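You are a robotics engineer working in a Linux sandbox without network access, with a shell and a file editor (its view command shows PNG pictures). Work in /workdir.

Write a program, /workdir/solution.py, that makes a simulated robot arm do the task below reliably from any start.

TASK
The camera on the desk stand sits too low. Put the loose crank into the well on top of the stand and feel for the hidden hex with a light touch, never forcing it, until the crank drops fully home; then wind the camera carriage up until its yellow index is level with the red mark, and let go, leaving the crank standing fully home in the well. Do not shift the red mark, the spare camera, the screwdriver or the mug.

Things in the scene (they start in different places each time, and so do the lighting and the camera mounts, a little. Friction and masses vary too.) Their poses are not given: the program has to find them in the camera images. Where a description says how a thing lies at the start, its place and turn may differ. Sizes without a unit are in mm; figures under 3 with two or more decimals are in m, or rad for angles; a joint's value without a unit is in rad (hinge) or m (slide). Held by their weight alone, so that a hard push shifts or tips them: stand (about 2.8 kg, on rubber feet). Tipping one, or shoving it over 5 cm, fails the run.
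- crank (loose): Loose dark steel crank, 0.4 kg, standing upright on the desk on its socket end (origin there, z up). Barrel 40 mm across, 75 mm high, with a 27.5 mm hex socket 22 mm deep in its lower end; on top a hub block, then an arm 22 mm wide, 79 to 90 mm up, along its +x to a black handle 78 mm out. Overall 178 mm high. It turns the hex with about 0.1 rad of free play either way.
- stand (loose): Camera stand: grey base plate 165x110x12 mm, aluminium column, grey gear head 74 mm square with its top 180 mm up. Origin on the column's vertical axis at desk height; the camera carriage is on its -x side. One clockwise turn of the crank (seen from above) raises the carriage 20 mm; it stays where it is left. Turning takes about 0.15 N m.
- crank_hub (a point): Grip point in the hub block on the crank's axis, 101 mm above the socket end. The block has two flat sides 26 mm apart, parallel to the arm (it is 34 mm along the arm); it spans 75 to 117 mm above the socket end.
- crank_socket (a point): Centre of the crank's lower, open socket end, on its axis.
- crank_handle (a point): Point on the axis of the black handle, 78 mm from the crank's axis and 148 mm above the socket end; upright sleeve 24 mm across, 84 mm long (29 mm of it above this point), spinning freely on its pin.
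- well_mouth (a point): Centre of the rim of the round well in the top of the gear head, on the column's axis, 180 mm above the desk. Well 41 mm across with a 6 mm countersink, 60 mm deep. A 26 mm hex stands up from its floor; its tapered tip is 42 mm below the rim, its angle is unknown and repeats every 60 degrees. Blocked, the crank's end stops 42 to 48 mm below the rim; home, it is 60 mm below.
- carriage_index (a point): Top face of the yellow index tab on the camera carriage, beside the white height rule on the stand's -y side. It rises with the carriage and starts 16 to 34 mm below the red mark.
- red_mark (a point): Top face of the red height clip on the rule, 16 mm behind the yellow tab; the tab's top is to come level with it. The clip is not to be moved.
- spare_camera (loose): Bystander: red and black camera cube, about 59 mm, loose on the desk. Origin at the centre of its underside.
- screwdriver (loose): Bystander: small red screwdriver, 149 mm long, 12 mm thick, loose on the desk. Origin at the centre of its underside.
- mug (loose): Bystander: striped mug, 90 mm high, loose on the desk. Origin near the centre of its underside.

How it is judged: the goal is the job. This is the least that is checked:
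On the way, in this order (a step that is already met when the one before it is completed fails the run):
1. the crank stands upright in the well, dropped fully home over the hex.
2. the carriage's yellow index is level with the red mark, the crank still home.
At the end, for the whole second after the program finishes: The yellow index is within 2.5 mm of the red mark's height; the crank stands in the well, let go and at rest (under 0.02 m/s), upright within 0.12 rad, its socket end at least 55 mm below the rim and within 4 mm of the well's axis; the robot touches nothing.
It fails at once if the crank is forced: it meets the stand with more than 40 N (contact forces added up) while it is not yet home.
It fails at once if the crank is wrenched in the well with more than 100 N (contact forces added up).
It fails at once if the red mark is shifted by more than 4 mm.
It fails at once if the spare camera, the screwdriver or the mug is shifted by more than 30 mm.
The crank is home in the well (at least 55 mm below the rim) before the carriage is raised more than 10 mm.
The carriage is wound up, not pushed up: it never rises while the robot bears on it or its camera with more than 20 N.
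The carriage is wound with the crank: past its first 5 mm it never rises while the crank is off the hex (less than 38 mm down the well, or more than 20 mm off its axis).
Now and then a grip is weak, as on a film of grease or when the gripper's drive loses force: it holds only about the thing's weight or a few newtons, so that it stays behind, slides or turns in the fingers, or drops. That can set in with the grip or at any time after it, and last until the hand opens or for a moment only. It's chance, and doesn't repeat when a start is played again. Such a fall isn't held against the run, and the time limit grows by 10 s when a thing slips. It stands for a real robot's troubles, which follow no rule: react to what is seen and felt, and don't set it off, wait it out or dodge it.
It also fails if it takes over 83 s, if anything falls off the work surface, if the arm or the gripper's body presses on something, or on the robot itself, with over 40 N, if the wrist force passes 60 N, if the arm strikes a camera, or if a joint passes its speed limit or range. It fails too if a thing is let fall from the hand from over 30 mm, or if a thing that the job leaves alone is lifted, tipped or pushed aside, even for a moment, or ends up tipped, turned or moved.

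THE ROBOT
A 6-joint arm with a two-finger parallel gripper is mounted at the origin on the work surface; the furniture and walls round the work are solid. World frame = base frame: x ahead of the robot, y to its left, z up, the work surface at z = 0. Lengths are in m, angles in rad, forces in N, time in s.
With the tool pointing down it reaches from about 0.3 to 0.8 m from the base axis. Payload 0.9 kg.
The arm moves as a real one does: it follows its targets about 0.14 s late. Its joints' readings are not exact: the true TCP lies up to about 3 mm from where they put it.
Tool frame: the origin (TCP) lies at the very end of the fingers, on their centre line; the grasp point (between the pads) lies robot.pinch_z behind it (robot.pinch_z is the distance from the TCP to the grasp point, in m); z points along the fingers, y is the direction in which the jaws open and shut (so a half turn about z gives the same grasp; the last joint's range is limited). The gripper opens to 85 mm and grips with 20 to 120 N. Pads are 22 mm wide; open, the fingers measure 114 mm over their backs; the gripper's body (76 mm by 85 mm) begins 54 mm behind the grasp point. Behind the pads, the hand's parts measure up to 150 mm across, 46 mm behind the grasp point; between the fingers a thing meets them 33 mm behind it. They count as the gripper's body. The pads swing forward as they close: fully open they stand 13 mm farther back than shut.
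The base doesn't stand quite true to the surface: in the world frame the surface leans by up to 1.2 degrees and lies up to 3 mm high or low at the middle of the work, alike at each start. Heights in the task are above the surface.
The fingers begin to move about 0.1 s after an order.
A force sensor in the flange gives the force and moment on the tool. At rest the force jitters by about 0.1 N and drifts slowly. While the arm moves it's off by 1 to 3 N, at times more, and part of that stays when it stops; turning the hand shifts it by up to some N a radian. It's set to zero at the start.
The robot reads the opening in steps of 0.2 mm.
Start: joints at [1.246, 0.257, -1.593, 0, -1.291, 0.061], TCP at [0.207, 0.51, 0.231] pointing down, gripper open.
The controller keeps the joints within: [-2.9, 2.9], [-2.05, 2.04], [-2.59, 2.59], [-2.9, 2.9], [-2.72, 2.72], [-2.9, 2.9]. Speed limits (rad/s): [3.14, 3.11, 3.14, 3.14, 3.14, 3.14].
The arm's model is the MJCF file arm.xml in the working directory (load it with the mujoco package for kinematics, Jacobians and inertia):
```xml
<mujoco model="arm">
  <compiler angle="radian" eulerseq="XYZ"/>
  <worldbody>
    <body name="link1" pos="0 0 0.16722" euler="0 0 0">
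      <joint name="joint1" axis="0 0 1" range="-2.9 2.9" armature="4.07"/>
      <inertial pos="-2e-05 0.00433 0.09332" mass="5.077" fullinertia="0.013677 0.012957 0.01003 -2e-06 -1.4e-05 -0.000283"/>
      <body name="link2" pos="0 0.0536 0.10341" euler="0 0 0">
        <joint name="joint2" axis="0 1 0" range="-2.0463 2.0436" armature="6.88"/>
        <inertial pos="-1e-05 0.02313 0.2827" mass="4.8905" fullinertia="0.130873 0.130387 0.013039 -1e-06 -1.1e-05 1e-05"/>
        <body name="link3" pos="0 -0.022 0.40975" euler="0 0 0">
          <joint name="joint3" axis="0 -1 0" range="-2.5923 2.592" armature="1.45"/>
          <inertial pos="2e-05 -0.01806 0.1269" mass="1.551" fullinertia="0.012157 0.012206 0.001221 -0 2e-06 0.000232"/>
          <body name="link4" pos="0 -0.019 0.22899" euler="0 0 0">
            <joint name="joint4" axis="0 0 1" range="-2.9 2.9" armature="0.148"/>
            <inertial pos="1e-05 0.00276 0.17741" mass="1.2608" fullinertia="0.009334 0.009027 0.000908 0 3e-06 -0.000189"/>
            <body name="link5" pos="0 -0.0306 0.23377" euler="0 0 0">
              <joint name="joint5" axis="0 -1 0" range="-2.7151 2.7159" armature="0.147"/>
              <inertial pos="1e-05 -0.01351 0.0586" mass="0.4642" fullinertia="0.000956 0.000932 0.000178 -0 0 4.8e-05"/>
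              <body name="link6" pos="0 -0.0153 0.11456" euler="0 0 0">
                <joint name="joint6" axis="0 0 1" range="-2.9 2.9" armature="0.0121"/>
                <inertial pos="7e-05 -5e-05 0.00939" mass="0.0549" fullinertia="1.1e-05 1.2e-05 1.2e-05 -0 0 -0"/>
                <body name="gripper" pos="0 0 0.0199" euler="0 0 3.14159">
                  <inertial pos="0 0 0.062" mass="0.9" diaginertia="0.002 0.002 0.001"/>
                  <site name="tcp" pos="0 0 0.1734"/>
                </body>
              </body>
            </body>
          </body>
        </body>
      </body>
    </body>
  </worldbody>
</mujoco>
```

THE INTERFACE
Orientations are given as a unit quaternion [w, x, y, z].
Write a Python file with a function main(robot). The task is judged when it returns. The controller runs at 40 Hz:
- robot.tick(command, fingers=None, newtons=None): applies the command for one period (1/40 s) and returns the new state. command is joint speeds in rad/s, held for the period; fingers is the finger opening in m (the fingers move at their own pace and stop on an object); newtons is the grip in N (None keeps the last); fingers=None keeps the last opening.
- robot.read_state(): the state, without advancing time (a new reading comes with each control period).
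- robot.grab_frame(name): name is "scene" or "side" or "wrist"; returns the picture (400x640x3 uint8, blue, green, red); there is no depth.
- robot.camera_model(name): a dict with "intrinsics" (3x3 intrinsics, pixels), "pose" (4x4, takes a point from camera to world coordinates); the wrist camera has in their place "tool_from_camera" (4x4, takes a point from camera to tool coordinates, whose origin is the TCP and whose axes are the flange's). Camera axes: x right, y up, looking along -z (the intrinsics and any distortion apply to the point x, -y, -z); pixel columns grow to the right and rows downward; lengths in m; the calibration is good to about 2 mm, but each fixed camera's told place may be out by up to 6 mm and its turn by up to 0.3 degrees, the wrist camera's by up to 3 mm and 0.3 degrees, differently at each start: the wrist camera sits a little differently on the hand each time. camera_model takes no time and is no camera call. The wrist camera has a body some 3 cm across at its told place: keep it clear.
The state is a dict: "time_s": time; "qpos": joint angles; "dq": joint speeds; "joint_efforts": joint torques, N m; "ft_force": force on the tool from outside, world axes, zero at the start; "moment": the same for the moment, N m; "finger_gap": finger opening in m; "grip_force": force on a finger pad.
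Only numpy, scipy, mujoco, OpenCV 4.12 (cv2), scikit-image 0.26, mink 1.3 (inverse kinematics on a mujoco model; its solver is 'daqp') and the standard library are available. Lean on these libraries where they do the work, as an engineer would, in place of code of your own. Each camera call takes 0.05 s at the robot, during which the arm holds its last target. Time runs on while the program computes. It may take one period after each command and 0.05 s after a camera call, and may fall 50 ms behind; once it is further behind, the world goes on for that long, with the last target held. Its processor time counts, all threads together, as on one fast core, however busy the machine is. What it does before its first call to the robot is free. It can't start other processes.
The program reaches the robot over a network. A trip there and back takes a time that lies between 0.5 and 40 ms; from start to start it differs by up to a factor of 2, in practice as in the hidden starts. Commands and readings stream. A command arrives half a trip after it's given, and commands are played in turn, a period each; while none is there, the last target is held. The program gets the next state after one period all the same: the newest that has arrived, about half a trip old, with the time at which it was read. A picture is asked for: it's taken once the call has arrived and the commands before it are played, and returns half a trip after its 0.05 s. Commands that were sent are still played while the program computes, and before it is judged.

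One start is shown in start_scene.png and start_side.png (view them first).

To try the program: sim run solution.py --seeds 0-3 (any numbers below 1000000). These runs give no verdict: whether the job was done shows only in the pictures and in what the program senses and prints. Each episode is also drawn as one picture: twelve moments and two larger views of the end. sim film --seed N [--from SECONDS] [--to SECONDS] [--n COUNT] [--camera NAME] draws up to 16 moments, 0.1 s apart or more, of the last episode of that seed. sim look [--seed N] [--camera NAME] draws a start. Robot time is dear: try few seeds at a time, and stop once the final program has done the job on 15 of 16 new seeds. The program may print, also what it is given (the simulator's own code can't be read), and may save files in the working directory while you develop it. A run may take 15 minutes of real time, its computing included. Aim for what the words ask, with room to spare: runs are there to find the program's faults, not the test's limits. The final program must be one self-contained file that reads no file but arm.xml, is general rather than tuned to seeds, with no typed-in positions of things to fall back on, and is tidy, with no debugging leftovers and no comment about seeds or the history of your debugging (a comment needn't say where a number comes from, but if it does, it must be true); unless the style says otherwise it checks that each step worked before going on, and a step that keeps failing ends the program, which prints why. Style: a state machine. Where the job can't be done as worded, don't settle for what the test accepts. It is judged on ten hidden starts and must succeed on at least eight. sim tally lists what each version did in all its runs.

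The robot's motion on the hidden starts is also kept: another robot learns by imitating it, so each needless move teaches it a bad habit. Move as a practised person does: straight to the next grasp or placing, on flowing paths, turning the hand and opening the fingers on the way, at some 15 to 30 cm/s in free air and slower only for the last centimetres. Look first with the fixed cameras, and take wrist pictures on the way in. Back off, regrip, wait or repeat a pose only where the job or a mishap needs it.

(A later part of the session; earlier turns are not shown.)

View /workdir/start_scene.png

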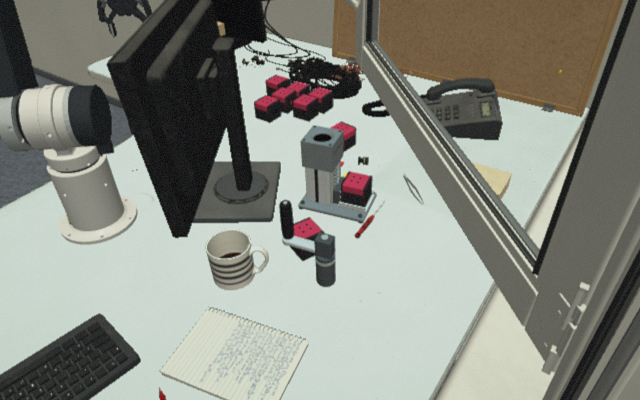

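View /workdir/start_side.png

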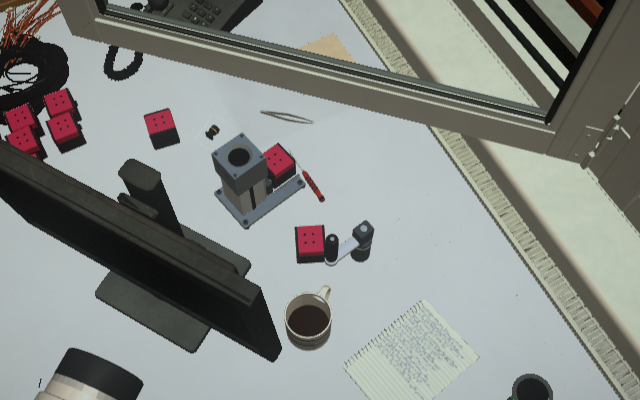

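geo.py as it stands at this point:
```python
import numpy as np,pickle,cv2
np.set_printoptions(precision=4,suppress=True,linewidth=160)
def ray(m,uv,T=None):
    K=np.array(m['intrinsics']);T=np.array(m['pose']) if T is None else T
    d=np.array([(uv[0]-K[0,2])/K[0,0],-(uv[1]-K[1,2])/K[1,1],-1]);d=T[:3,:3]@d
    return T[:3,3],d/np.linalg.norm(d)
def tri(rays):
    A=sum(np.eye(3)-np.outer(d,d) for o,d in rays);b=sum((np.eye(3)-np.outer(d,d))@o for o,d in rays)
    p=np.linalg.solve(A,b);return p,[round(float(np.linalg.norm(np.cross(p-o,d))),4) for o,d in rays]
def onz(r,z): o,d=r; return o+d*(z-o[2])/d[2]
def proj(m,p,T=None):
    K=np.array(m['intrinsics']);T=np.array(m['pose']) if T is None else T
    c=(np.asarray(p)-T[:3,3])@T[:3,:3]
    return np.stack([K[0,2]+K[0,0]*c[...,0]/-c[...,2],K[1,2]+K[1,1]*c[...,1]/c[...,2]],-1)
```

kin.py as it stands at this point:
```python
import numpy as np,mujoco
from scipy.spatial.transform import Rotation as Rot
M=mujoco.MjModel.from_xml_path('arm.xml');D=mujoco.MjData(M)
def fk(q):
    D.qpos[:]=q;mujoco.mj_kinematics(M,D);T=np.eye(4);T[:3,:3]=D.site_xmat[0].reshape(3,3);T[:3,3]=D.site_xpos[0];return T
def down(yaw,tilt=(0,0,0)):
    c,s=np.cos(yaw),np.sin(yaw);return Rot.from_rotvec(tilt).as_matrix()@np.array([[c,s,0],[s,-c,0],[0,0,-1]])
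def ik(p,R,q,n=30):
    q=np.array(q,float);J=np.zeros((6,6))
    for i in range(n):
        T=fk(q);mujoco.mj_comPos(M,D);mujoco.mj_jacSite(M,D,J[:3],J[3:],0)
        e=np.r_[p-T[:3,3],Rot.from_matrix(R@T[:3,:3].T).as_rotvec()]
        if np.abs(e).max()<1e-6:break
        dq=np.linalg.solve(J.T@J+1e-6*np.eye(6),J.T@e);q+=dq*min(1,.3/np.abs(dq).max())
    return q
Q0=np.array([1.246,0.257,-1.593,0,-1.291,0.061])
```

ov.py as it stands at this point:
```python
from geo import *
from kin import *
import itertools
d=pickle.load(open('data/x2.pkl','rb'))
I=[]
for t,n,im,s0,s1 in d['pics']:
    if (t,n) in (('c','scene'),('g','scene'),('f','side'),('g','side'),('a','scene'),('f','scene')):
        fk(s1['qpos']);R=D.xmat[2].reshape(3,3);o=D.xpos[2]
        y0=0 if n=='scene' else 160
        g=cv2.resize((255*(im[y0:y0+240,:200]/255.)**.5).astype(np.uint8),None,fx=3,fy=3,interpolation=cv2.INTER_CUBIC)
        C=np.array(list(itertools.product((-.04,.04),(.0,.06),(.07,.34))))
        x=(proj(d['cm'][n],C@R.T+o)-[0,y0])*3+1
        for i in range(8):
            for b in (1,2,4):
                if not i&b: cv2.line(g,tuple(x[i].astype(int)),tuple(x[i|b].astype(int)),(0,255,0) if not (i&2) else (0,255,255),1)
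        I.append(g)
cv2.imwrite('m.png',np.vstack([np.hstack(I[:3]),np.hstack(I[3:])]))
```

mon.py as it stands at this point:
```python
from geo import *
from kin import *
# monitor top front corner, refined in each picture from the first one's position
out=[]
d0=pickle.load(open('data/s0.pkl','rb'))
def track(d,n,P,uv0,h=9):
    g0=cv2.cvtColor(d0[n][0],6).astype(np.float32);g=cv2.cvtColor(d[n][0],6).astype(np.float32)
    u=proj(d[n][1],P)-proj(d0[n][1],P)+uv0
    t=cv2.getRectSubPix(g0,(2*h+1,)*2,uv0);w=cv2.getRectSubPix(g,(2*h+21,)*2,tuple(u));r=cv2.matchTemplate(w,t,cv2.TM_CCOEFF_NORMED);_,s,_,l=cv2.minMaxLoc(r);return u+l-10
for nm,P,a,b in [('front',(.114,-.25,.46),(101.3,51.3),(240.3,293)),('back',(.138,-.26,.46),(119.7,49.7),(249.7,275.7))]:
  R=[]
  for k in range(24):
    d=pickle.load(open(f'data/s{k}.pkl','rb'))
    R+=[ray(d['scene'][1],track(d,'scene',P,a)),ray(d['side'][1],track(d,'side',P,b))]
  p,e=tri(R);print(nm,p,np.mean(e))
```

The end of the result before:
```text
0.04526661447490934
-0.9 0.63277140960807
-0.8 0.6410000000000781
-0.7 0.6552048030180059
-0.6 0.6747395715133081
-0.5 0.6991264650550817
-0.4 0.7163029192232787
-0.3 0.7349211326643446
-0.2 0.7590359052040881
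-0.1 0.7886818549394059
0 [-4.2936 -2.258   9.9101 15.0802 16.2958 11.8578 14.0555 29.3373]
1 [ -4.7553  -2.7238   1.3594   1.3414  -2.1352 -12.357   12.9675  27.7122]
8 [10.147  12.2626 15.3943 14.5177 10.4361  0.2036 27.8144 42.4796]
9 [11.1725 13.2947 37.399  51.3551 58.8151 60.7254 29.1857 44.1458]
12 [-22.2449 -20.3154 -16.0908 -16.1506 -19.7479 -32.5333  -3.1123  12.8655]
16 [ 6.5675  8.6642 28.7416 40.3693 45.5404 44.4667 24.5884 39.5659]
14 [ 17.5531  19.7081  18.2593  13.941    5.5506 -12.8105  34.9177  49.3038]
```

```bash
cd /workdir; cat > tm.py <<'E'
from geo import *
from kin import *
from scipy.interpolate import CubicHermiteSpline
d=pickle.load(open('data/x2.pkl','rb'));m=d['cm']['wrist'];TC=np.array(m['tool_from_camera'])
W=[(t,im,s0,s1) for t,n,im,s0,s1 in d['pics'] if n=='wrist']
def cen(im,uv):
    p=im[...,2].astype(float)-im[...,1];n,l,st,c=cv2.connectedComponentsWithStats((p>50).astype(np.uint8));return c[l[uv[1],uv[0]]]
U={1:(421,25),2:(380,30),3:(328,52),4:(251,168),5:(230,250)}
P,e=tri([ray(m,cen(W[i][1],U[i]),fk(W[i][3]['qpos'])@TC) for i in (1,4)]+[ray(m,cen(W[6][1],(172,110)),fk(W[6][3]['qpos'])@TC)]);print(P,e)
S={s['time_s']:s for q,s in d['log']};S.update({w[3]['time_s']:w[3] for w in W});ts=sorted(S)
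sp=CubicHermiteSpline(ts,[S[t]['qpos'] for t in ts],[S[t]['dq'] for t in ts])
for i in (1,2,3,4):
    print(i,[(dt,(proj(m,P,fk(sp(W[i][3]['time_s']+dt))@TC)-cen(W[i][1],U[i])).round(1)) for dt in (-.075,-.05,-.025,0)])
print([(round(t,3),S[t]['dq'][0].round(3)) for t in ts if 4.3<t<5])
exec(open('mon.py').read().split('for nm')[0])
for uv in [(110,166),(122,154),(151,168),(140,185)]:
    R=[]
    for k in range(24):
        d=pickle.load(open(f'data/s{k}.pkl','rb'));R.append(onz(ray(d['side'][1],track(d,'side',(.34,-.054,.388),uv)),.385))
    print(np.median(R,0))
R=[]
for k in range(24):
    d=pickle.load(open(f'data/s{k}.pkl','rb'));R+=[ray(d['side'][1],track(d,'side',(.34,-.054,.388),(130.3,168),20)),ray(d['scene'][1],track(d,'scene',(.34,-.054,.388),(220.3,35.7),14))]
print(tri(R)[0])
E
python tm.py; python -c "
from geo import *
from kin import *
for f in ('x0','x2'):
  d=pickle.load(open(f'data/{f}.pkl','rb'));L=d['log']
  F=np.array([np.r_[s['ft_force'],s['moment']] for q,s in L]);R=np.array([fk(s['qpos'])[:3,:3] for q,s in L]);Q=np.array([s['qpos'] for q,s in L]);y=np.arctan2(R[:,1,0],R[:,0,0])
  for nm,A in (('rot',np.c_[np.ones(len(y)),np.cos(y),np.sin(y)]),('rot+q6',np.c_[np.ones(len(y)),np.cos(y),np.sin(y),Q[:,5]]),('lin',np.c_[np.ones(len(y)),y])):
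    c=np.linalg.lstsq(A,F,rcond=None)[0];print(f,nm,(F-A@c).std(0));print(c)
"
```

```text
[0.6552 0.0242 0.0547] [0.0009, 0.0011, 0.0012]
1 [(-0.075, array([-0. ,  0.7])), (-0.05, array([-0. ,  0.7])), (-0.025, array([-0. ,  0.7])), (0, array([-0. ,  0.7]))]
2 [(-0.075, array([ 4.2, -0.6])), (-0.05, array([-0.6,  0.6])), (-0.025, array([-5.5,  1.9])), (0, array([-10.5,   3.5]))]
3 [(-0.075, array([ 4.8, -2.6])), (-0.05, array([-0.4,  0.4])), (-0.025, array([-5.5,  3.8])), (0, array([-10.6,   7.4]))]
4 [(-0.075, array([ 0.2, -0.8])), (-0.05, array([ 0.2, -0.8])), (-0.025, array([ 0.2, -0.8])), (0, array([ 0.2, -0.8]))]
[(4.308, np.float64(-0.233)), (4.333, np.float64(-0.251)), (4.358, np.float64(-0.268)), (4.383, np.float64(-0.285)), (4.408, np.float64(-0.298)), (4.458, np.float64(-0.311)), (4.483, np.float64(-0.288)), (4.508, np.float64(-0.244)), (4.533, np.float64(-0.227)), (4.558, np.float64(-0.238)), (4.583, np.float64(-0.257)), (4.608, np.float64(-0.293)), (4.633, np.float64(-0.321)), (4.658, np.float64(-0.346)), (4.683, np.float64(-0.369)), (4.708, np.float64(-0.388)), (4.758, np.float64(-0.4)), (4.783, np.float64(-0.359)), (4.808, np.float64(-0.304)), (4.833, np.float64(-0.276)), (4.858, np.float64(-0.282)), (4.883, np.float64(-0.303)), (4.908, np.float64(-0.331)), (4.933, np.float64(-0.357)), (4.958, np.float64(-0.377)), (4.983, np.float64(-0.392))]
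[ 0.3433 -0.0229  0.385 ]
[ 0.3657 -0.0371  0.385 ]
[ 0.3433 -0.0863  0.385 ]
[ 0.3118 -0.0748  0.385 ]
[ 0.3395 -0.055   0.3874]
x0 rot [0.524  0.5572 0.4991 0.0214 0.0174 0.0051]
[[-1.997  -9.6605 -0.0038 -0.3274  0.0763 -0.0907]
 [ 9.6527  2.1748 -0.2243  0.0693 -0.3322 -0.003 ]
 [-2.1921 10.0336 -0.1381  0.3415  0.0711  0.098 ]]
x0 rot+q6 [0.5116 0.5572 0.4955 0.0214 0.0173 0.005 ]
[[-2.0757 -9.6634 -0.0449 -0.3284  0.0777 -0.0898]
 [ 9.7565  2.1786 -0.1701  0.0707 -0.334  -0.0042]
 [-2.4139 10.0255 -0.254   0.3386  0.075   0.1005]
 [-0.2223 -0.0081 -0.1161 -0.003   0.0038  0.0025]]
x0 lin [2.9985 1.1722 0.502  0.0408 0.1029 0.0121]
[[ 4.9656 -8.2544 -0.1628 -0.2829 -0.1633 -0.0944]
 [-2.276   7.6334 -0.1009  0.2601  0.075   0.076 ]]
x2 rot [0.5015 0.5627 0.5248 0.0236 0.0113 0.0061]
[[-2.2328  1.0738 -0.1451 -0.0144  0.0004 -0.0009]
 [-0.2632 -2.4629  0.0816  0.0273 -0.0155 -0.0349]
 [ 2.3165 -0.2358 -0.165   0.0072  0.0222  0.0127]]
x2 rot+q6 [0.471  0.5615 0.5232 0.0236 0.0107 0.0056]
[[-2.1322  1.0517 -0.1208 -0.0153  0.0025  0.0006]
 [-0.3508 -2.4437  0.0605  0.0281 -0.0173 -0.0361]
 [ 2.0516 -0.1778 -0.2289  0.0095  0.0167  0.0089]
 [-0.2887  0.0632 -0.0696  0.0025 -0.006  -0.0041]]
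x2 lin [0.5287 0.8377 0.5259 0.0246 0.0121 0.0111]
[[-2.438  -0.8017 -0.082   0.0064 -0.0114 -0.0274]
 [ 1.8493 -0.4513 -0.1224  0.0087  0.0166  0.0067]]
```

```bash
cd /workdir; cat > pads.py <<'E'
from geo import *
U=[];I=[]
for k in range(24):
    d=pickle.load(open(f'data/s{k}.pkl','rb'));im,m=d['wrist'];g=cv2.cvtColor(im,6).astype(np.float32);o=[]
    for (x,y) in ((229,292),(495,292)):
        w=g[y-14:y+15,x-18:x+19]
        t=np.zeros((13,13),np.float32);t[:4]=.55;t[4:,4:]=1;t[:4,:3]=0
        if x<300:t=t[:,::-1].copy();t[7:,:3]=0
        r=cv2.matchTemplate(w,t,cv2.TM_CCOEFF_NORMED);_,s,_,(i,j)=cv2.minMaxLoc(r)
        p=lambda a:(a[0]-a[2])/(2*(a[0]-2*a[1]+a[2]))
        o+=[x-18+i+6+p(r[j,i-1:i+2])+(2.5 if x<300 else -2.5),y-14+j+6+p(r[j-1:j+2,i])-2.5,s]
    U.append(o);print(k,np.round(o,2))
    row=[]
    for (x,y),c in zip(((229,292),(495,292)),(o[:2],o[3:5])):
        a=cv2.resize(im[y-14:y+15,x-18:x+19],None,fx=6,fy=6,interpolation=cv2.INTER_CUBIC);cv2.circle(a,(int((c[0]-x+18.5)*6),int((c[1]-y+14.5)*6)),2,(0,0,255),-1);row.append(a)
    I.append(np.hstack(row))
cv2.imwrite('m.png',np.vstack([np.hstack(I[i:i+4]) for i in range(0,24,4)]))
U=np.array(U);print(U.mean(0),U.std(0));T=np.array(m['tool_from_camera']);print(T)
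for z in (-.048,-.0505,-.053): print(onz(ray(m,U.mean(0)[:2],T),z),onz(ray(m,U.mean(0)[3:5],T),z))
E
python pads.py
```

View /workdir/m.png

```text
0 [236.65 290.03   0.83 491.07 288.92   0.93]
1 [227.93 288.18   0.8  481.88 287.84   0.91]
2 [235.47 288.81   0.84 487.14 289.6    0.94]
3 [233.53 286.18   0.79 489.75 285.6    0.9 ]
Traceback (most recent call last):
  File "/workdir/pads.py", line 11, in <module>
    o+=[x-18+i+6+p(r[j,i-1:i+2])+(2.5 if x<300 else -2.5),y-14+j+6+p(r[j-1:j+2,i])-2.5,s]
                                                                   ~^^^^^^^^^^^^^^
  File "/workdir/pads.py", line 10, in <lambda>
    p=lambda a:(a[0]-a[2])/(2*(a[0]-2*a[1]+a[2]))
                ~^^^
IndexError: index 0 is out of bounds for axis 0 with size 0
```

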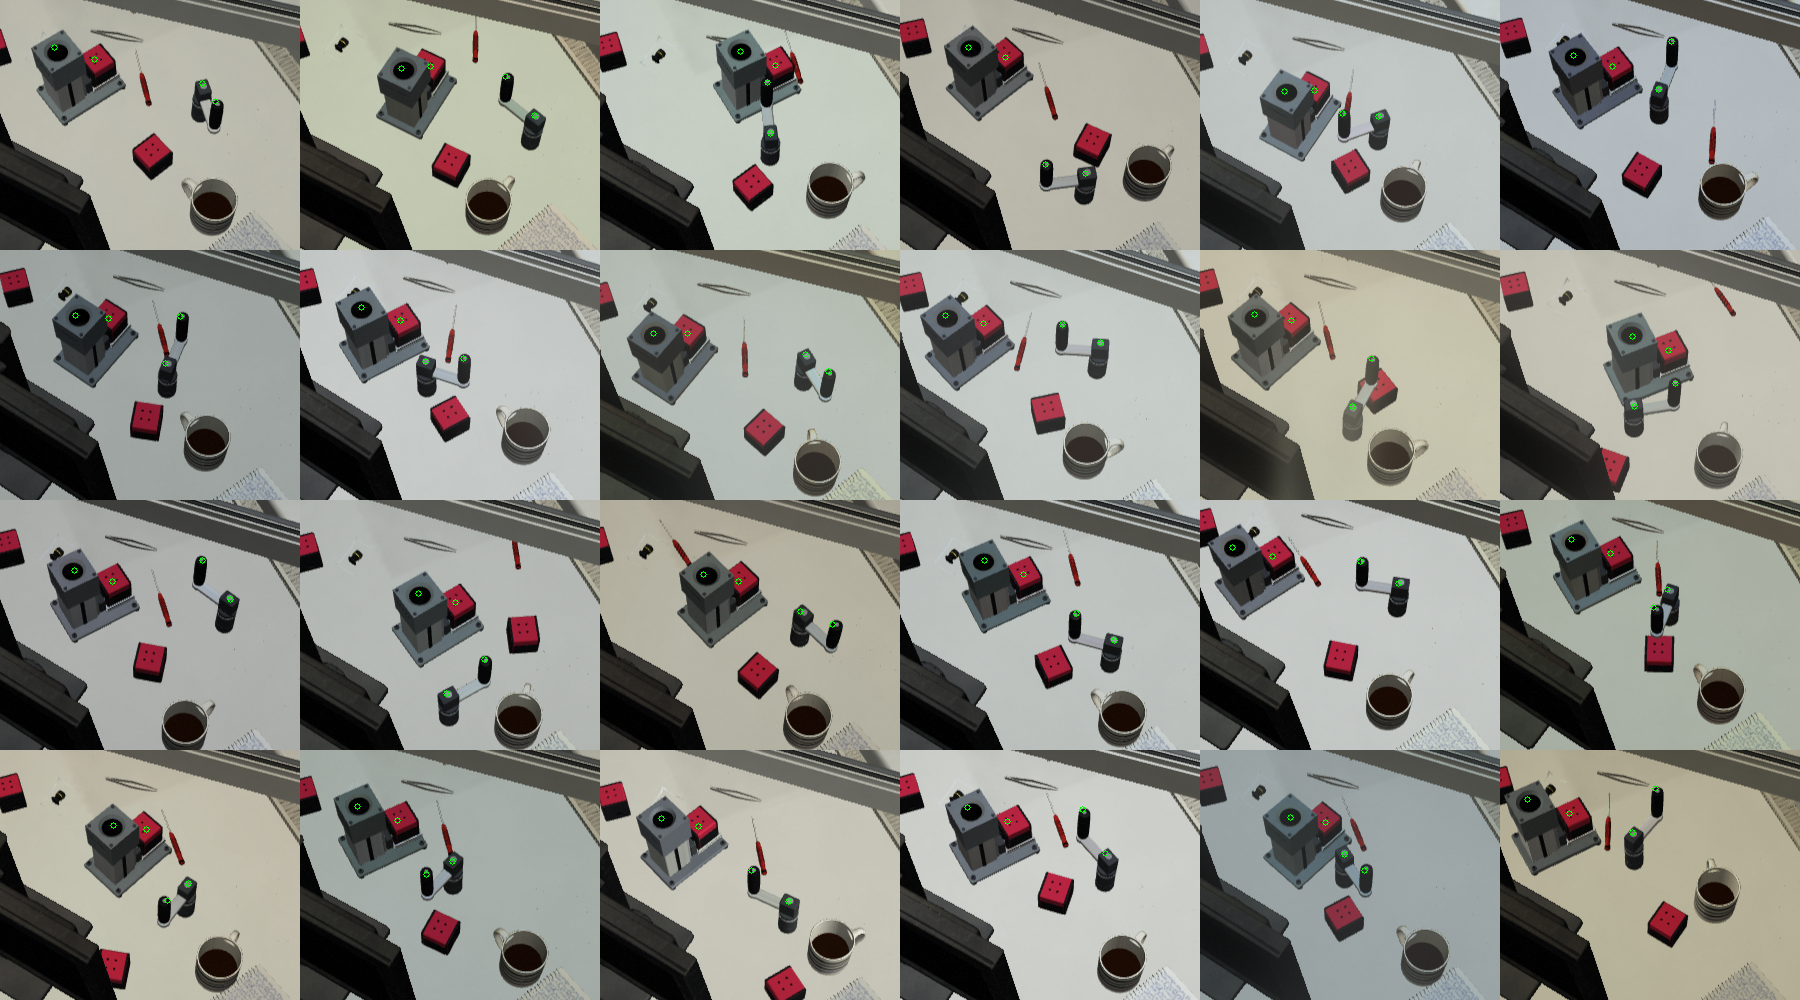

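```bash
cd /workdir; sed -i 's/y-14/y-20/g; s/y+15/y+21/g; s/x-18/x-22/g; s/x+19/x+23/g; s/x+18.5/x+22.5/; s/y+14.5/y+20.5/; s/(229,292),(495,292)/(230,288),(491,288)/g; s/fx=6,fy=6/fx=5,fy=5/; s/)\*6)/)*5)/g' pads.py; python pads.py
```

View /workdir/m.png

```text
0 [236.65 290.03   0.83 491.07 288.92   0.93]
1 [227.93 288.18   0.8  481.88 287.84   0.91]
2 [235.47 288.81   0.84 487.14 289.6    0.94]
3 [233.53 286.18   0.79 489.75 285.6    0.9 ]
4 [235.92 279.16   0.78 484.05 278.74   0.89]
5 [236.71 276.77   0.75 488.18 277.8    0.87]
6 [234.99 288.08   0.78 493.48 287.56   0.91]
7 [230.71 285.83   0.78 485.76 285.17   0.89]
8 [230.54 287.22   0.79 485.01 287.77   0.89]
9 [236.78 286.1    0.79 492.08 286.13   0.89]
10 [230.44 287.01   0.81 479.16 285.74   0.92]
11 [237.2  288.28   0.83 487.3  288.91   0.92]
12 [231.66 284.95   0.79 490.2  284.97   0.89]
13 [237.26 287.29   0.79 493.78 287.35   0.91]
14 [236.3  289.27   0.79 489.79 288.73   0.9 ]
15 [224.74 286.29   0.78 482.57 286.05   0.88]
16 [231.48 291.29   0.79 487.66 291.47   0.89]
17 [230.19 282.86   0.82 489.81 283.5    0.92]
18 [234.03 292.76   0.79 491.23 292.47   0.91]
19 [229.79 286.5    0.79 482.55 287.13   0.9 ]
20 [233.3  285.94   0.81 489.7  285.2    0.92]
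21 [233.2  283.63   0.79 489.04 283.54   0.89]
22 [235.77 285.84   0.78 486.28 285.47   0.9 ]
23 [232.57 289.31   0.85 492.11 290.26   0.89]
[233.215  286.566    0.7968 487.899  286.4962   0.9027] [3.2194 3.4112 0.0214 3.7843 3.3456 0.0153]
[[-0.0007  0.9646  0.2637  0.0671]
 [ 1.      0.0007 -0.0001 -0.0132]
 [-0.0003  0.2637 -0.9646 -0.1424]
 [ 0.      0.      0.      1.    ]]
[ 0.0089 -0.0437 -0.048 ] [ 0.0089  0.0472 -0.048 ]
[ 0.0104 -0.0429 -0.0505] [ 0.0104  0.0456 -0.0505]
[ 0.012  -0.0421 -0.053 ] [ 0.0119  0.044  -0.053 ]
```

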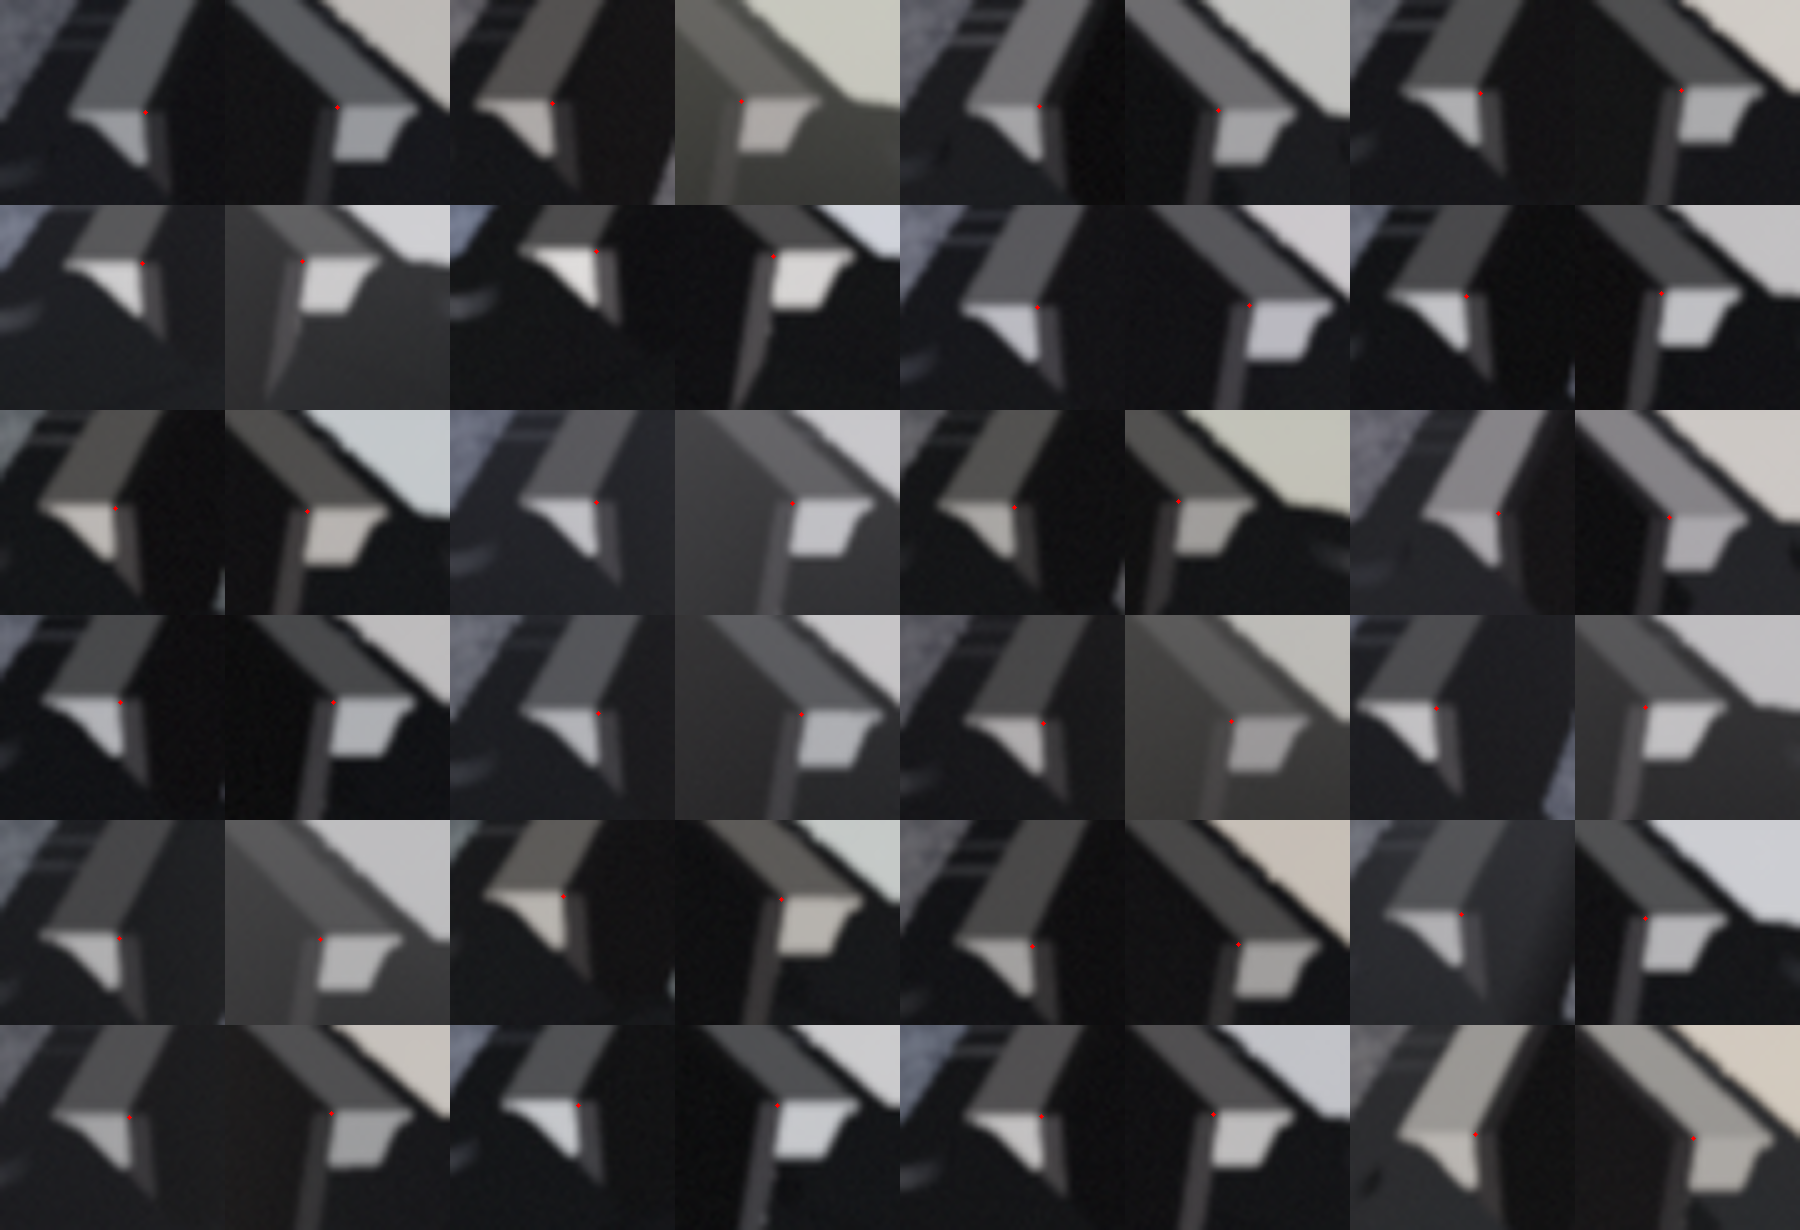

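```bash
cd /workdir; mkdir -p src; cat > src/a_base.py <<'E'
"""Wind the desk stand's camera up to the red mark with the loose crank.

A state machine (class Job) drives the arm; every state checks its own result and names the next.

All geometry is in the desk frame: the base frame, levelled to the work surface.
A pose is [x, y, z, yaw, lean_x, lean_y]; the lean is the way its z axis tips.
The hand's frame lies at the grasp point, z up towards the wrist, x towards the wrist camera.
"""
from collections import Counter, deque, namedtuple
from enum import Enum, auto

import cv2
import mujoco
import numpy as np
from scipy.interpolate import BSpline, CubicHermiteSpline
from scipy.ndimage import gaussian_filter1d
from scipy.optimize import least_squares

DT = 1 / 40
EXPOSURE_LAG = 0.05             # a picture is this much older than the state that follows it

# The cell: the desk's lie, and the fixed furniture that the arm keeps clear of.
DESK_IN_BASE = (0.0, 0.0, 0.002, 0.0, 0.0, 0.0)
MONITOR_CORNER = (0.116, -0.252, 0.0, -0.475)      # x points out of its back, y along it
MONITOR_WIDTH = 0.545
SASH_RAIL = (0.675, -0.25, 0.0, -0.246)            # x points into the open window's lower rail

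# The stand, in its own frame.
RIM = 0.180
HEAD_SCREWS = [(x, y, 0.1805) for x in (-0.031, 0.031) for y in (-0.031, 0.031)]
HOME_DEPTH, HEX_TIP_DEPTH = 0.060, 0.042
RISE_PER_RAD = 0.020 / (2 * np.pi)
HEX_PITCH, HEX_PLAY = np.pi / 3, 0.1

# The crank, in its own frame.
BARREL_RADIUS = 0.020
HUB_WIDTH, HUB_TOP, HUB_GRIP = 0.026, 0.117, 0.105
THROW, HANDLE_WIDTH, HANDLE_TOP, HANDLE_GRIP = 0.078, 0.024, 0.178, 0.156


class Abort(Exception):
    """The job cannot go on."""


# ---------------------------------------------------------------- geometry

def heading(angle):
    return np.array([np.cos(angle), np.sin(angle)])


def wrap(angle):
    return (angle + np.pi) % (2 * np.pi) - np.pi


def frame(x=0.0, y=0.0, z=0.0, yaw=0.0, lean_x=0.0, lean_y=0.0):
    """The 4x4 matrix of a pose."""
    c, s = np.cos(yaw), np.sin(yaw)
    matrix = np.array([[c, -s, 0, x], [s, c, 0, y], [0, 0, 1, z], [0, 0, 0, 1]], float)
    matrix[:3, :3] = cv2.Rodrigues(np.array([-lean_y, lean_x, 0.0]))[0] @ matrix[:3, :3]
    return matrix


def pose_of(matrix, near_yaw=0.0):
    """The pose of a 4x4 matrix, its yaw unwrapped to lie near `near_yaw`."""
    up = matrix[:3, 2]
    lean = up[:2] / np.sinc(np.arccos(np.clip(up[2], -1, 1)) / np.pi)
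    level = frame(0, 0, 0, 0, *lean)[:3, :3].T @ matrix[:3, 0]
    return np.r_[matrix[:3, 3], near_yaw + wrap(np.arctan2(level[1], level[0]) - near_yaw), lean]


def carry(matrix, points):
    """Points taken through a 4x4 matrix."""
    return np.asarray(points) @ matrix[:3, :3].T + matrix[:3, 3]


def raised(pose, height):
    return pose + [0, 0, height, 0, 0, 0]


def vertex(a, b, c):
    """Offset from b of the peak of the parabola through three evenly spaced values."""
    return 0.5 * (a - c) / np.minimum(a - 2 * b + c, -1e-9)


E
cat > src/b_vision.py <<'E'
# ---------------------------------------------------------------- pictures

class View:
    """One picture and the pose of the camera that took it."""

    def __init__(self, image, intrinsics, camera, hand=None):
        self.colour = image.astype(np.float32)
        self.grey = cv2.cvtColor(self.colour, cv2.COLOR_BGR2GRAY)
        self.eye, self.hand = camera[:3, 3], hand
        self.matrix = np.asarray(intrinsics) @ np.diag([1.0, -1, -1]) @ np.linalg.inv(camera)[:3]

    def project(self, points):
        pixels = carry(self.matrix, points)
        return pixels[..., :2] / pixels[..., 2:]

    def sample(self, layer, points):
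        """The layer's values at a 2-D array of points; NaN outside the picture."""
        pixels = self.project(points).astype(np.float32)
        return cv2.remap(layer, pixels, None, cv2.INTER_LINEAR, borderValue=[np.nan] * 3)

    def plan(self, layer, corner, step, size):
        """The layer as it lies on the level plane through `corner`, `step` metres a pixel."""
        plane = np.array([[step, 0, corner[0]], [0, step, corner[1]], [0, 0, corner[2]], [0, 0, 1]])
        return cv2.warpPerspective(layer, self.matrix @ plane, size, borderMode=cv2.BORDER_REPLICATE,
                                   flags=cv2.INTER_LINEAR | cv2.WARP_INVERSE_MAP)


def radii(reach):
    """Each pixel's distance from the middle of a square patch."""
    n = int(np.ceil(reach))
    return np.hypot(*np.mgrid[-n:n + 1, -n:n + 1])


def match_disc(plan, radius, surround, polarity):
    """How well a light (+1) or dark (-1) disc fits at each pixel; sizes in pixels."""
    template = polarity * np.clip(radius + 0.5 - radii(surround), 0, 1).astype(np.float32)
    return np.pad(cv2.matchTemplate(plan, template, cv2.TM_CCOEFF_NORMED), len(template) // 2)


# ---------------------------------------------------------------- the fixed cameras

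MAP_CORNER, MAP_STEP, MAP_SIZE = np.array([0.15, -0.72]), 0.003, (200, 290)


def desk_map(view, layer, height):
    return view.plan(layer, (*MAP_CORNER, height), MAP_STEP, MAP_SIZE)


def consensus(maps):
    """Score and place of the best spot that the cameras share, allowing for their misalignment."""
    total = sum(cv2.dilate(m, np.ones((7, 7))) + 0.2 * m for m in maps) / (1.2 * len(maps))
    _, score, _, spot = cv2.minMaxLoc(total)
    i, j = np.maximum(np.subtract(spot, 4), 0)
    peaks = [cv2.minMaxLoc(m[j:j + 9, i:i + 9])[3] for m in maps]
    return score, MAP_CORNER + MAP_STEP * (np.mean(peaks, axis=0) + (i, j))


def spot_stand(views):
    """The stand's rough pose, from its dark well and the red top of its camera; None if unseen."""
    score, centre = consensus([match_disc(desk_map(v, v.grey, RIM - 0.005), 0.020 / MAP_STEP,
                                          0.028 / MAP_STEP, -1) for v in views])
    if score < 0.65:
        return None
    yaws = np.linspace(-np.pi, np.pi, 120, endpoint=False)
    lid = [(x, y, 0.085) for x in np.linspace(-0.10, -0.05, 6) for y in np.linspace(-0.024, 0.024, 6)]
    points = np.array([carry(frame(*centre, 0, yaw), lid) for yaw in yaws])
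    redness = sum(np.nan_to_num(v.sample(v.colour, points) @ (0, -1, 1)).clip(0).mean(axis=1) for v in views)
    weight = (redness - 0.6 * redness.max()).clip(0) * (np.cos(yaws - yaws[redness.argmax()]) > 0.5)
    return np.r_[centre, 0, np.angle(weight @ np.exp(1j * yaws)), 0, 0]


def crank_evidence(view, base):
    """Maps of how much each place looks like the barrel, the handle and the arm of a standing crank."""
    block = np.ones((31, 31))
    desk = cv2.morphologyEx(view.grey, cv2.MORPH_CLOSE, block)
    contrast = np.maximum(desk - cv2.blur(cv2.erode(view.grey, block), block.shape), 60)
    dark = np.minimum((desk - view.grey) / (0.7 * contrast), 1)

    def darkness(*heights):
        return np.mean([desk_map(view, dark, base + z) for z in heights], axis=0)

    def cap(height, surround):
        grey, scale = (desk_map(view, layer, base + height) for layer in (view.grey, contrast))
        ring = (np.abs(radii(surround / MAP_STEP) - surround / MAP_STEP) < 0.55).astype(np.uint8)
        return np.clip(4 * (grey - cv2.dilate(grey, ring)) / scale, 0, 1)

    barrel = darkness(0.01, 0.03, 0.05, 0.10) + cap(HUB_TOP, 0.010)
    handle = darkness(0.105, 0.12, 0.135, 0.15, 0.162) + cap(HANDLE_TOP, 0.008)
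    return barrel, cv2.dilate(handle, np.ones((2, 2))), 0.5 * (1 - darkness(0.09))


def spot_crank(views):
    """The rough pose of the crank standing on the desk; None if unseen."""
    evidence = [crank_evidence(view, 0.0) for view in views]

    def along(layer, yaw, distance):
        return np.roll(layer, -np.round(distance / MAP_STEP * heading(yaw)).astype(int), axis=(1, 0))

    def candidate(yaw):
        score, centre = consensus([(barrel + along(handle, yaw, THROW) + along(arm, yaw, 0.042)) / 4.5
                                   for barrel, handle, arm in evidence])
        return score, np.r_[centre, 0, yaw, 0, 0]

    score, pose = max(map(candidate, np.linspace(-np.pi, np.pi, 72, endpoint=False)), key=lambda c: c[0])
    return pose if score > 0.6 else None


# ---------------------------------------------------------------- the wrist camera

# A round edge lying level in its owner's frame; polarity +1 is lighter inside, -1 darker.
Circle = namedtuple("Circle", "centre radius polarity arc", defaults=[(0, 2 * np.pi)])
WELL = Circle((0, 0, 0.1730), 0.0203, -1)
SCREWS = [Circle(centre, 0.0036, -1) for centre in HEAD_SCREWS]
HUB_CAP = Circle((0, 0, HUB_TOP + 0.0005), 0.0069, 1)
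HANDLE_CAP = Circle((THROW, 0, HANDLE_TOP), 0.0042, 1)
BARREL_END = Circle((0, 0, 0.001), BARREL_RADIUS, -1, (np.pi - 1.0, np.pi + 1.0))

# A thin coloured plate on the stand: the stretch of x to look at, its outer and inner y, its thickness.
Plate = namedtuple("Plate", "xs outer inner thickness tint")
INDEX = Plate((-0.0455, -0.040), -0.052, -0.029, 0.002, lambda c: c[..., 1:].min(axis=-1) - c[..., 0])
MARK = Plate((-0.030, -0.022), -0.052, -0.039, 0.002, lambda c: c[..., 2] - c[..., :2].max(axis=-1))

PAD_CORNERS = np.array([[0.011, 0.044, 0.0], [0.011, -0.044, 0.0]])
PAD_CORNERS_BEHIND_TCP = 0.051


def calibrate_mount(image, intrinsics, mount, pinch):
    """The wrist camera's mount, shifted so that the open pads' bright corners show where they are."""
    corners = PAD_CORNERS + [0, 0, PAD_CORNERS_BEHIND_TCP - pinch]
    view = View(image, intrinsics, mount)
    right = np.zeros((13, 13), np.float32)
    right[:4, 3:], right[4:, 4:] = 0.55, 1
    left = right[:, ::-1].copy()
    left[7:, :3] = 0
    seen = []
    for (u, v), template, corner in zip(view.project(corners).astype(int), (left, right), (8.5, 3.5)):
        fit = cv2.matchTemplate(view.grey[v - 24:v + 25, u - 26:u + 27], template, cv2.TM_CCOEFF_NORMED)
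        _, score, _, (i, j) = cv2.minMaxLoc(fit[1:-1, 1:-1])
        if score < 0.6:
            return mount
        seen.append((u - 25 + i + vertex(*fit[j + 1, i:i + 3]) + corner,
                     v - 23 + j + vertex(*fit[j:j + 3, i + 1]) + 3.5))
    shift = least_squares(lambda d: (view.project(corners - d) - seen).ravel(), np.zeros(3)).x
    return frame(*shift) @ mount if np.linalg.norm(shift) < 0.007 else mount


def find_disc(view, centre, circle, surround, reach):
    """Where within `reach` of `centre` the circle lies, on the same level; None if it doesn't."""
    step = circle.radius / 8
    n = int((reach + surround) / step)
    corner = centre - [n * step, n * step, 0]
    fit = match_disc(view.plan(view.grey, corner, step, (2 * n + 1,) * 2), 8, surround / step, circle.polarity)
    _, score, _, spot = cv2.minMaxLoc(fit)
    return corner + step * np.r_[spot, 0] if score > 0.7 else None


def trace(view, owner, circle, reach):
    """Points on the circle's edge as seen, sought radially within `reach` of where it should be."""
    spokes = np.c_[heading(np.linspace(*circle.arc, 24, endpoint=False)).T, np.zeros(24)]
    steps = circle.radius + min(reach, 0.8 * circle.radius) * np.linspace(-1, 1, 33)
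    grey = view.sample(view.grey, carry(owner, circle.centre + spokes[:, None] * steps[:, None]))
    slope = np.nan_to_num(-circle.polarity * np.gradient(gaussian_filter1d(grey, 1.5, axis=1), axis=1))
    peak = slope.max(axis=1, keepdims=True)
    weight = (slope - 0.5 * peak).clip(0) + 1e-9
    sharp = (peak[:, 0] > 0.35) & (np.abs(slope.argmax(axis=1) - 16) < 15)
    found = (weight @ steps / weight.sum(axis=1))[sharp]
    return carry(owner, circle.centre + spokes[sharp] * found[:, None])


def fit_circles(view, circles, place, slack, reaches):
    """Fit place(d), a frame, to the circles' edges; `slack` is how far each d may be from zero.

    Returns the frame and, for each circle, the share of its edge that was found in place.
    """
    slack = np.asarray(slack)

    def misses(owner, edges):
        local = np.linalg.inv(owner)
        eye = carry(local, view.eye)
        for circle, points in zip(circles, edges):
            rays = carry(local, points) - eye
            offsets = eye + rays * (circle.centre[2] - eye[2]) / rays[:, 2:] - circle.centre
            yield (np.linalg.norm(offsets, axis=1) - circle.radius) / (0.001 * np.linalg.norm(rays, axis=1))

    d = np.zeros(len(slack))
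    for reach in reaches:
        edges = [trace(view, place(d * slack), circle, reach) for circle in circles]
        d = least_squares(lambda e: np.concatenate([*misses(place(e * slack), edges), e]), d,
                          loss="soft_l1", max_nfev=6, ftol=1e-3).x
    return place(d * slack), np.array([np.sum(np.abs(m) < 2.5) / 24 for m in misses(place(d * slack), edges)])


def measure_stand(view, guess):
    """The stand's pose from its well and the screws round it; None if they aren't plain to see."""
    well = find_disc(view, carry(frame(*guess), WELL.centre), WELL, 0.026, 0.025)
    if well is None:
        return None
    yaws = guess[3] + np.linspace(-np.pi / 4, np.pi / 4, 61)
    pose = np.r_[well[:2], guess[2:]]
    screws = np.array([carry(frame(*pose[:3], yaw), HEAD_SCREWS) for yaw in yaws])
    spots = cv2.GaussianBlur(view.grey, (0, 0), 2) - cv2.medianBlur(view.grey.astype(np.uint8), 25)
    pose[3] = yaws[np.nan_to_num(view.sample(spots, screws)).clip(-30, 0).sum(axis=1).argmin()]
    fitted, seen = fit_circles(view, [WELL, *SCREWS], lambda d: frame(*(pose[:4] + d)),
                               (0.005, 0.005, 0.004, 0.1), (0.003, 0.002))
    return pose_of(fitted, guess[3]) if seen[0] > 0.5 and np.sum(seen[1:] > 0.5) >= 3 else None


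def plate_height(view, stand, plate):
    """Height of a plate's top on the stand, from its two long edges; None if it isn't seen."""
    heights = np.arange(0.035, 0.125, 0.00025)

    def tint(y, below=0.0):
        x, z = np.meshgrid(np.linspace(*plate.xs, 7), heights - below)
        points = carry(frame(*stand), np.dstack([x, np.full_like(x, y), z]))
        return np.nan_to_num(plate.tint(view.sample(view.colour, points))).clip(0).mean(axis=1)

    face = np.mean([tint(y) for y in np.linspace(plate.outer + 0.001, plate.inner - 0.001, 7)], axis=0)
    inner = tint(plate.inner - 0.001) - tint(plate.inner + 0.001)
    outer = tint(plate.outer + 0.001, plate.thickness) - tint(plate.outer - 0.001, plate.thickness)
    near = np.abs(heights - heights[(face + inner + outer).argmax()]) < 0.008
    if face.max() < 35 or min(inner[near].max(), outer[near].max()) < 0.3 * face.max():
        return None
    weights = [(edge - 0.4 * edge[near].max()).clip(0) * near for edge in (inner, outer)]
    return np.mean([np.average(heights, weights=w) for w in weights])


def measure_shortfall(view, stand):
    """How far the yellow index is below the red mark; None if either isn't seen."""
    index, mark = plate_height(view, stand, INDEX), plate_height(view, stand, MARK)
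    return None if index is None or mark is None else mark - index


def measure_crank(view, guess, reach):
    """The pose of the standing crank from the light caps on its hub and handle; None if unseen."""
    hub = find_disc(view, carry(frame(*guess), HUB_CAP.centre), HUB_CAP, 0.010, reach)
    handle = find_disc(view, carry(frame(*guess), HANDLE_CAP.centre), HANDLE_CAP, 0.007, reach + 0.008)
    if hub is None or handle is None or abs(np.linalg.norm((handle - hub)[:2]) - THROW) > 0.006:
        return None
    pose = np.r_[hub[:2], guess[2], np.arctan2(*(handle - hub)[1::-1])]
    fitted, seen = fit_circles(view, [HUB_CAP, HANDLE_CAP], lambda d: frame(*(pose + d)),
                               (0.003, 0.003, 0.0003, 0.05), (0.003, 0.0015))
    return pose_of(fitted, guess[3]) if seen.min() > 0.5 else None


E
cat src/a_base.py src/b_vision.py > vis.py; cat > tv.py <<'E'
from vis import *
import pickle,time,kin
np.set_printoptions(precision=4,suppress=True,linewidth=160)
DK=np.linalg.inv(frame(*DESK_IN_BASE));FL=np.diag([1.,-1,-1,1]);TH=frame(z=-.0187)@FL
for k in (0,2):
    s=pickle.load(open(f'data/s{k}.pkl','rb'));d=pickle.load(open(f'data/x{k}.pkl','rb'))
    V=[View(s[n][0],s[n][1]['intrinsics'],DK@s[n][1]['pose']) for n in ('scene','side')]
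    t=time.process_time();st=spot_stand(V);cr=spot_crank(V);print(st,cr,time.process_time()-t)
    m=s['wrist'][1];m0=np.linalg.inv(TH)@m['tool_from_camera'];mt=calibrate_mount(s['wrist'][0],m['intrinsics'],m0,.0187);print(mt[:3,3]-m0[:3,3])
    good=None;VV=[]
    for tag,n,im,s0,s1 in d['pics']:
        if n!='wrist':continue
        H=DK@kin.fk(s1['qpos'])@TH;t=time.process_time();v=View(im,m['intrinsics'],H@mt,H);p=measure_stand(v,st);t1=time.process_time();c=measure_crank(v,cr,.02);t2=time.process_time()
        print(tag,p,c,'%.3f %.3f'%(t1-t,t2-t1));VV.append((tag,v,p))
        if p is not None and good is None:good=p
    for tag,v,p in VV:
        p=good if p is None else p;t=time.process_time();e=carry(np.linalg.inv(frame(*p)),v.eye)
        print(tag,plate_height(v,p,INDEX),plate_height(v,p,MARK),measure_shortfall(v,p),e,'%.3f'%(time.process_time()-t))
E
python tv.py
```

```text
[ 0.5535 -0.135   0.      2.1125  0.      0.    ] [ 0.5205 -0.4245  0.     -2.8798  0.      0.    ] 0.05861202300000001
[ 0.0013  0.0024 -0.0002]
a None None 0.002 0.001
b [ 0.5561 -0.145   0.0014  2.248   0.      0.    ] None 0.018 0.001
c None None 0.003 0.001
d None None 0.003 0.001
e [ 0.5555 -0.1449  0.0018  2.2473  0.      0.    ] None 0.017 0.001
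f [ 0.5544 -0.1442  0.0007  2.2525  0.      0.    ] None 0.017 0.001
g [ 0.5542 -0.1442  0.0012  2.2533  0.      0.    ] None 0.018 0.001
h [ 0.5522 -0.1442 -0.0005  2.2546  0.      0.    ] None 0.019 0.001
i None [ 0.5199 -0.432   0.0003 -2.8414  0.      0.    ] 0.003 0.007
j None [ 0.5203 -0.4324  0.0009 -2.8437  0.      0.    ] 0.003 0.006
a None 0.07165024155162628 None [ 0.1028 -0.2227  0.3596] 0.015
b 0.05251371299241184 0.07275063203019953 0.020236919037787696 [ 0.0179 -0.1678  0.3596] 0.013
c 0.052079598489333065 0.07214300183281927 0.020063403343486205 [ 0.0088 -0.1701  0.2702] 0.013
d None 0.07046529399402093 None [ 0.0717 -0.1523  0.2685] 0.015
e 0.05247667127722337 0.07307873550511527 0.020602064227891903 [ 0.0221 -0.1326  0.378 ] 0.013
f 0.05369402894961223 0.09031038930629343 0.0366163603566812 [-0.0273 -0.0308  0.3807] 0.013
g 0.05553436398417477 0.07921512925522871 0.023680765271053936 [ 0.0573 -0.0713  0.3799] 0.013
h None None None [0.0124 0.0704 0.381 ] 0.013
i None 0.06915403019897629 None [-0.1866  0.1833  0.3797] 0.014
j None None None [-0.1935  0.2786  0.3605] 0.023
[ 0.585  -0.267   0.      2.0456  0.      0.    ] [ 0.4395 -0.3375  0.      0.1745  0.      0.    ] 0.05572900799999991
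[0.0018 0.0017 0.0008]
a None None 0.002 0.001
b None None 0.002 0.001
mov None None 0.002 0.001
mov None None 0.002 0.001
c None None 0.002 0.001
d None None 0.017 0.001
e [ 0.5813 -0.2781  0.0026  2.1602  0.      0.    ] [ 0.4364 -0.3498  0.0006  0.1823  0.      0.    ] 0.017 0.006
f [ 0.5803 -0.2779  0.0015  2.1574  0.      0.    ] [ 0.4361 -0.3481  0.0008  0.181   0.      0.    ] 0.016 0.006
g [ 0.5792 -0.2769 -0.0007  2.1609  0.      0.    ] [ 0.4349 -0.347   0.0001  0.177   0.      0.    ] 0.017 0.006
h None [ 0.4353 -0.3467 -0.0002  0.1784  0.      0.    ] 0.002 0.006
a None None None [ 0.7091 -0.3295  0.4998] 0.027
b None None None [ 0.3721 -0.3043  0.4993] 0.027
mov None None None [ 0.3252 -0.2662  0.4928] 0.027
mov None None None [ 0.2736 -0.2204  0.4858] 0.027
c None None None [ 0.162  -0.1104  0.4692] 0.027
d None None None [ 0.0651 -0.0209  0.4403] 0.013
e 0.05766471888386898 0.08295807152122135 0.02529335263735237 [ 0.0908 -0.0835  0.4394] 0.013
f None None None [0.0073 0.0076 0.4195] 0.013
g 0.054440789323594835 None None [-0.0802  0.1126  0.4025] 0.013
h None None None [0.0177 0.1205 0.3992] 0.019
```

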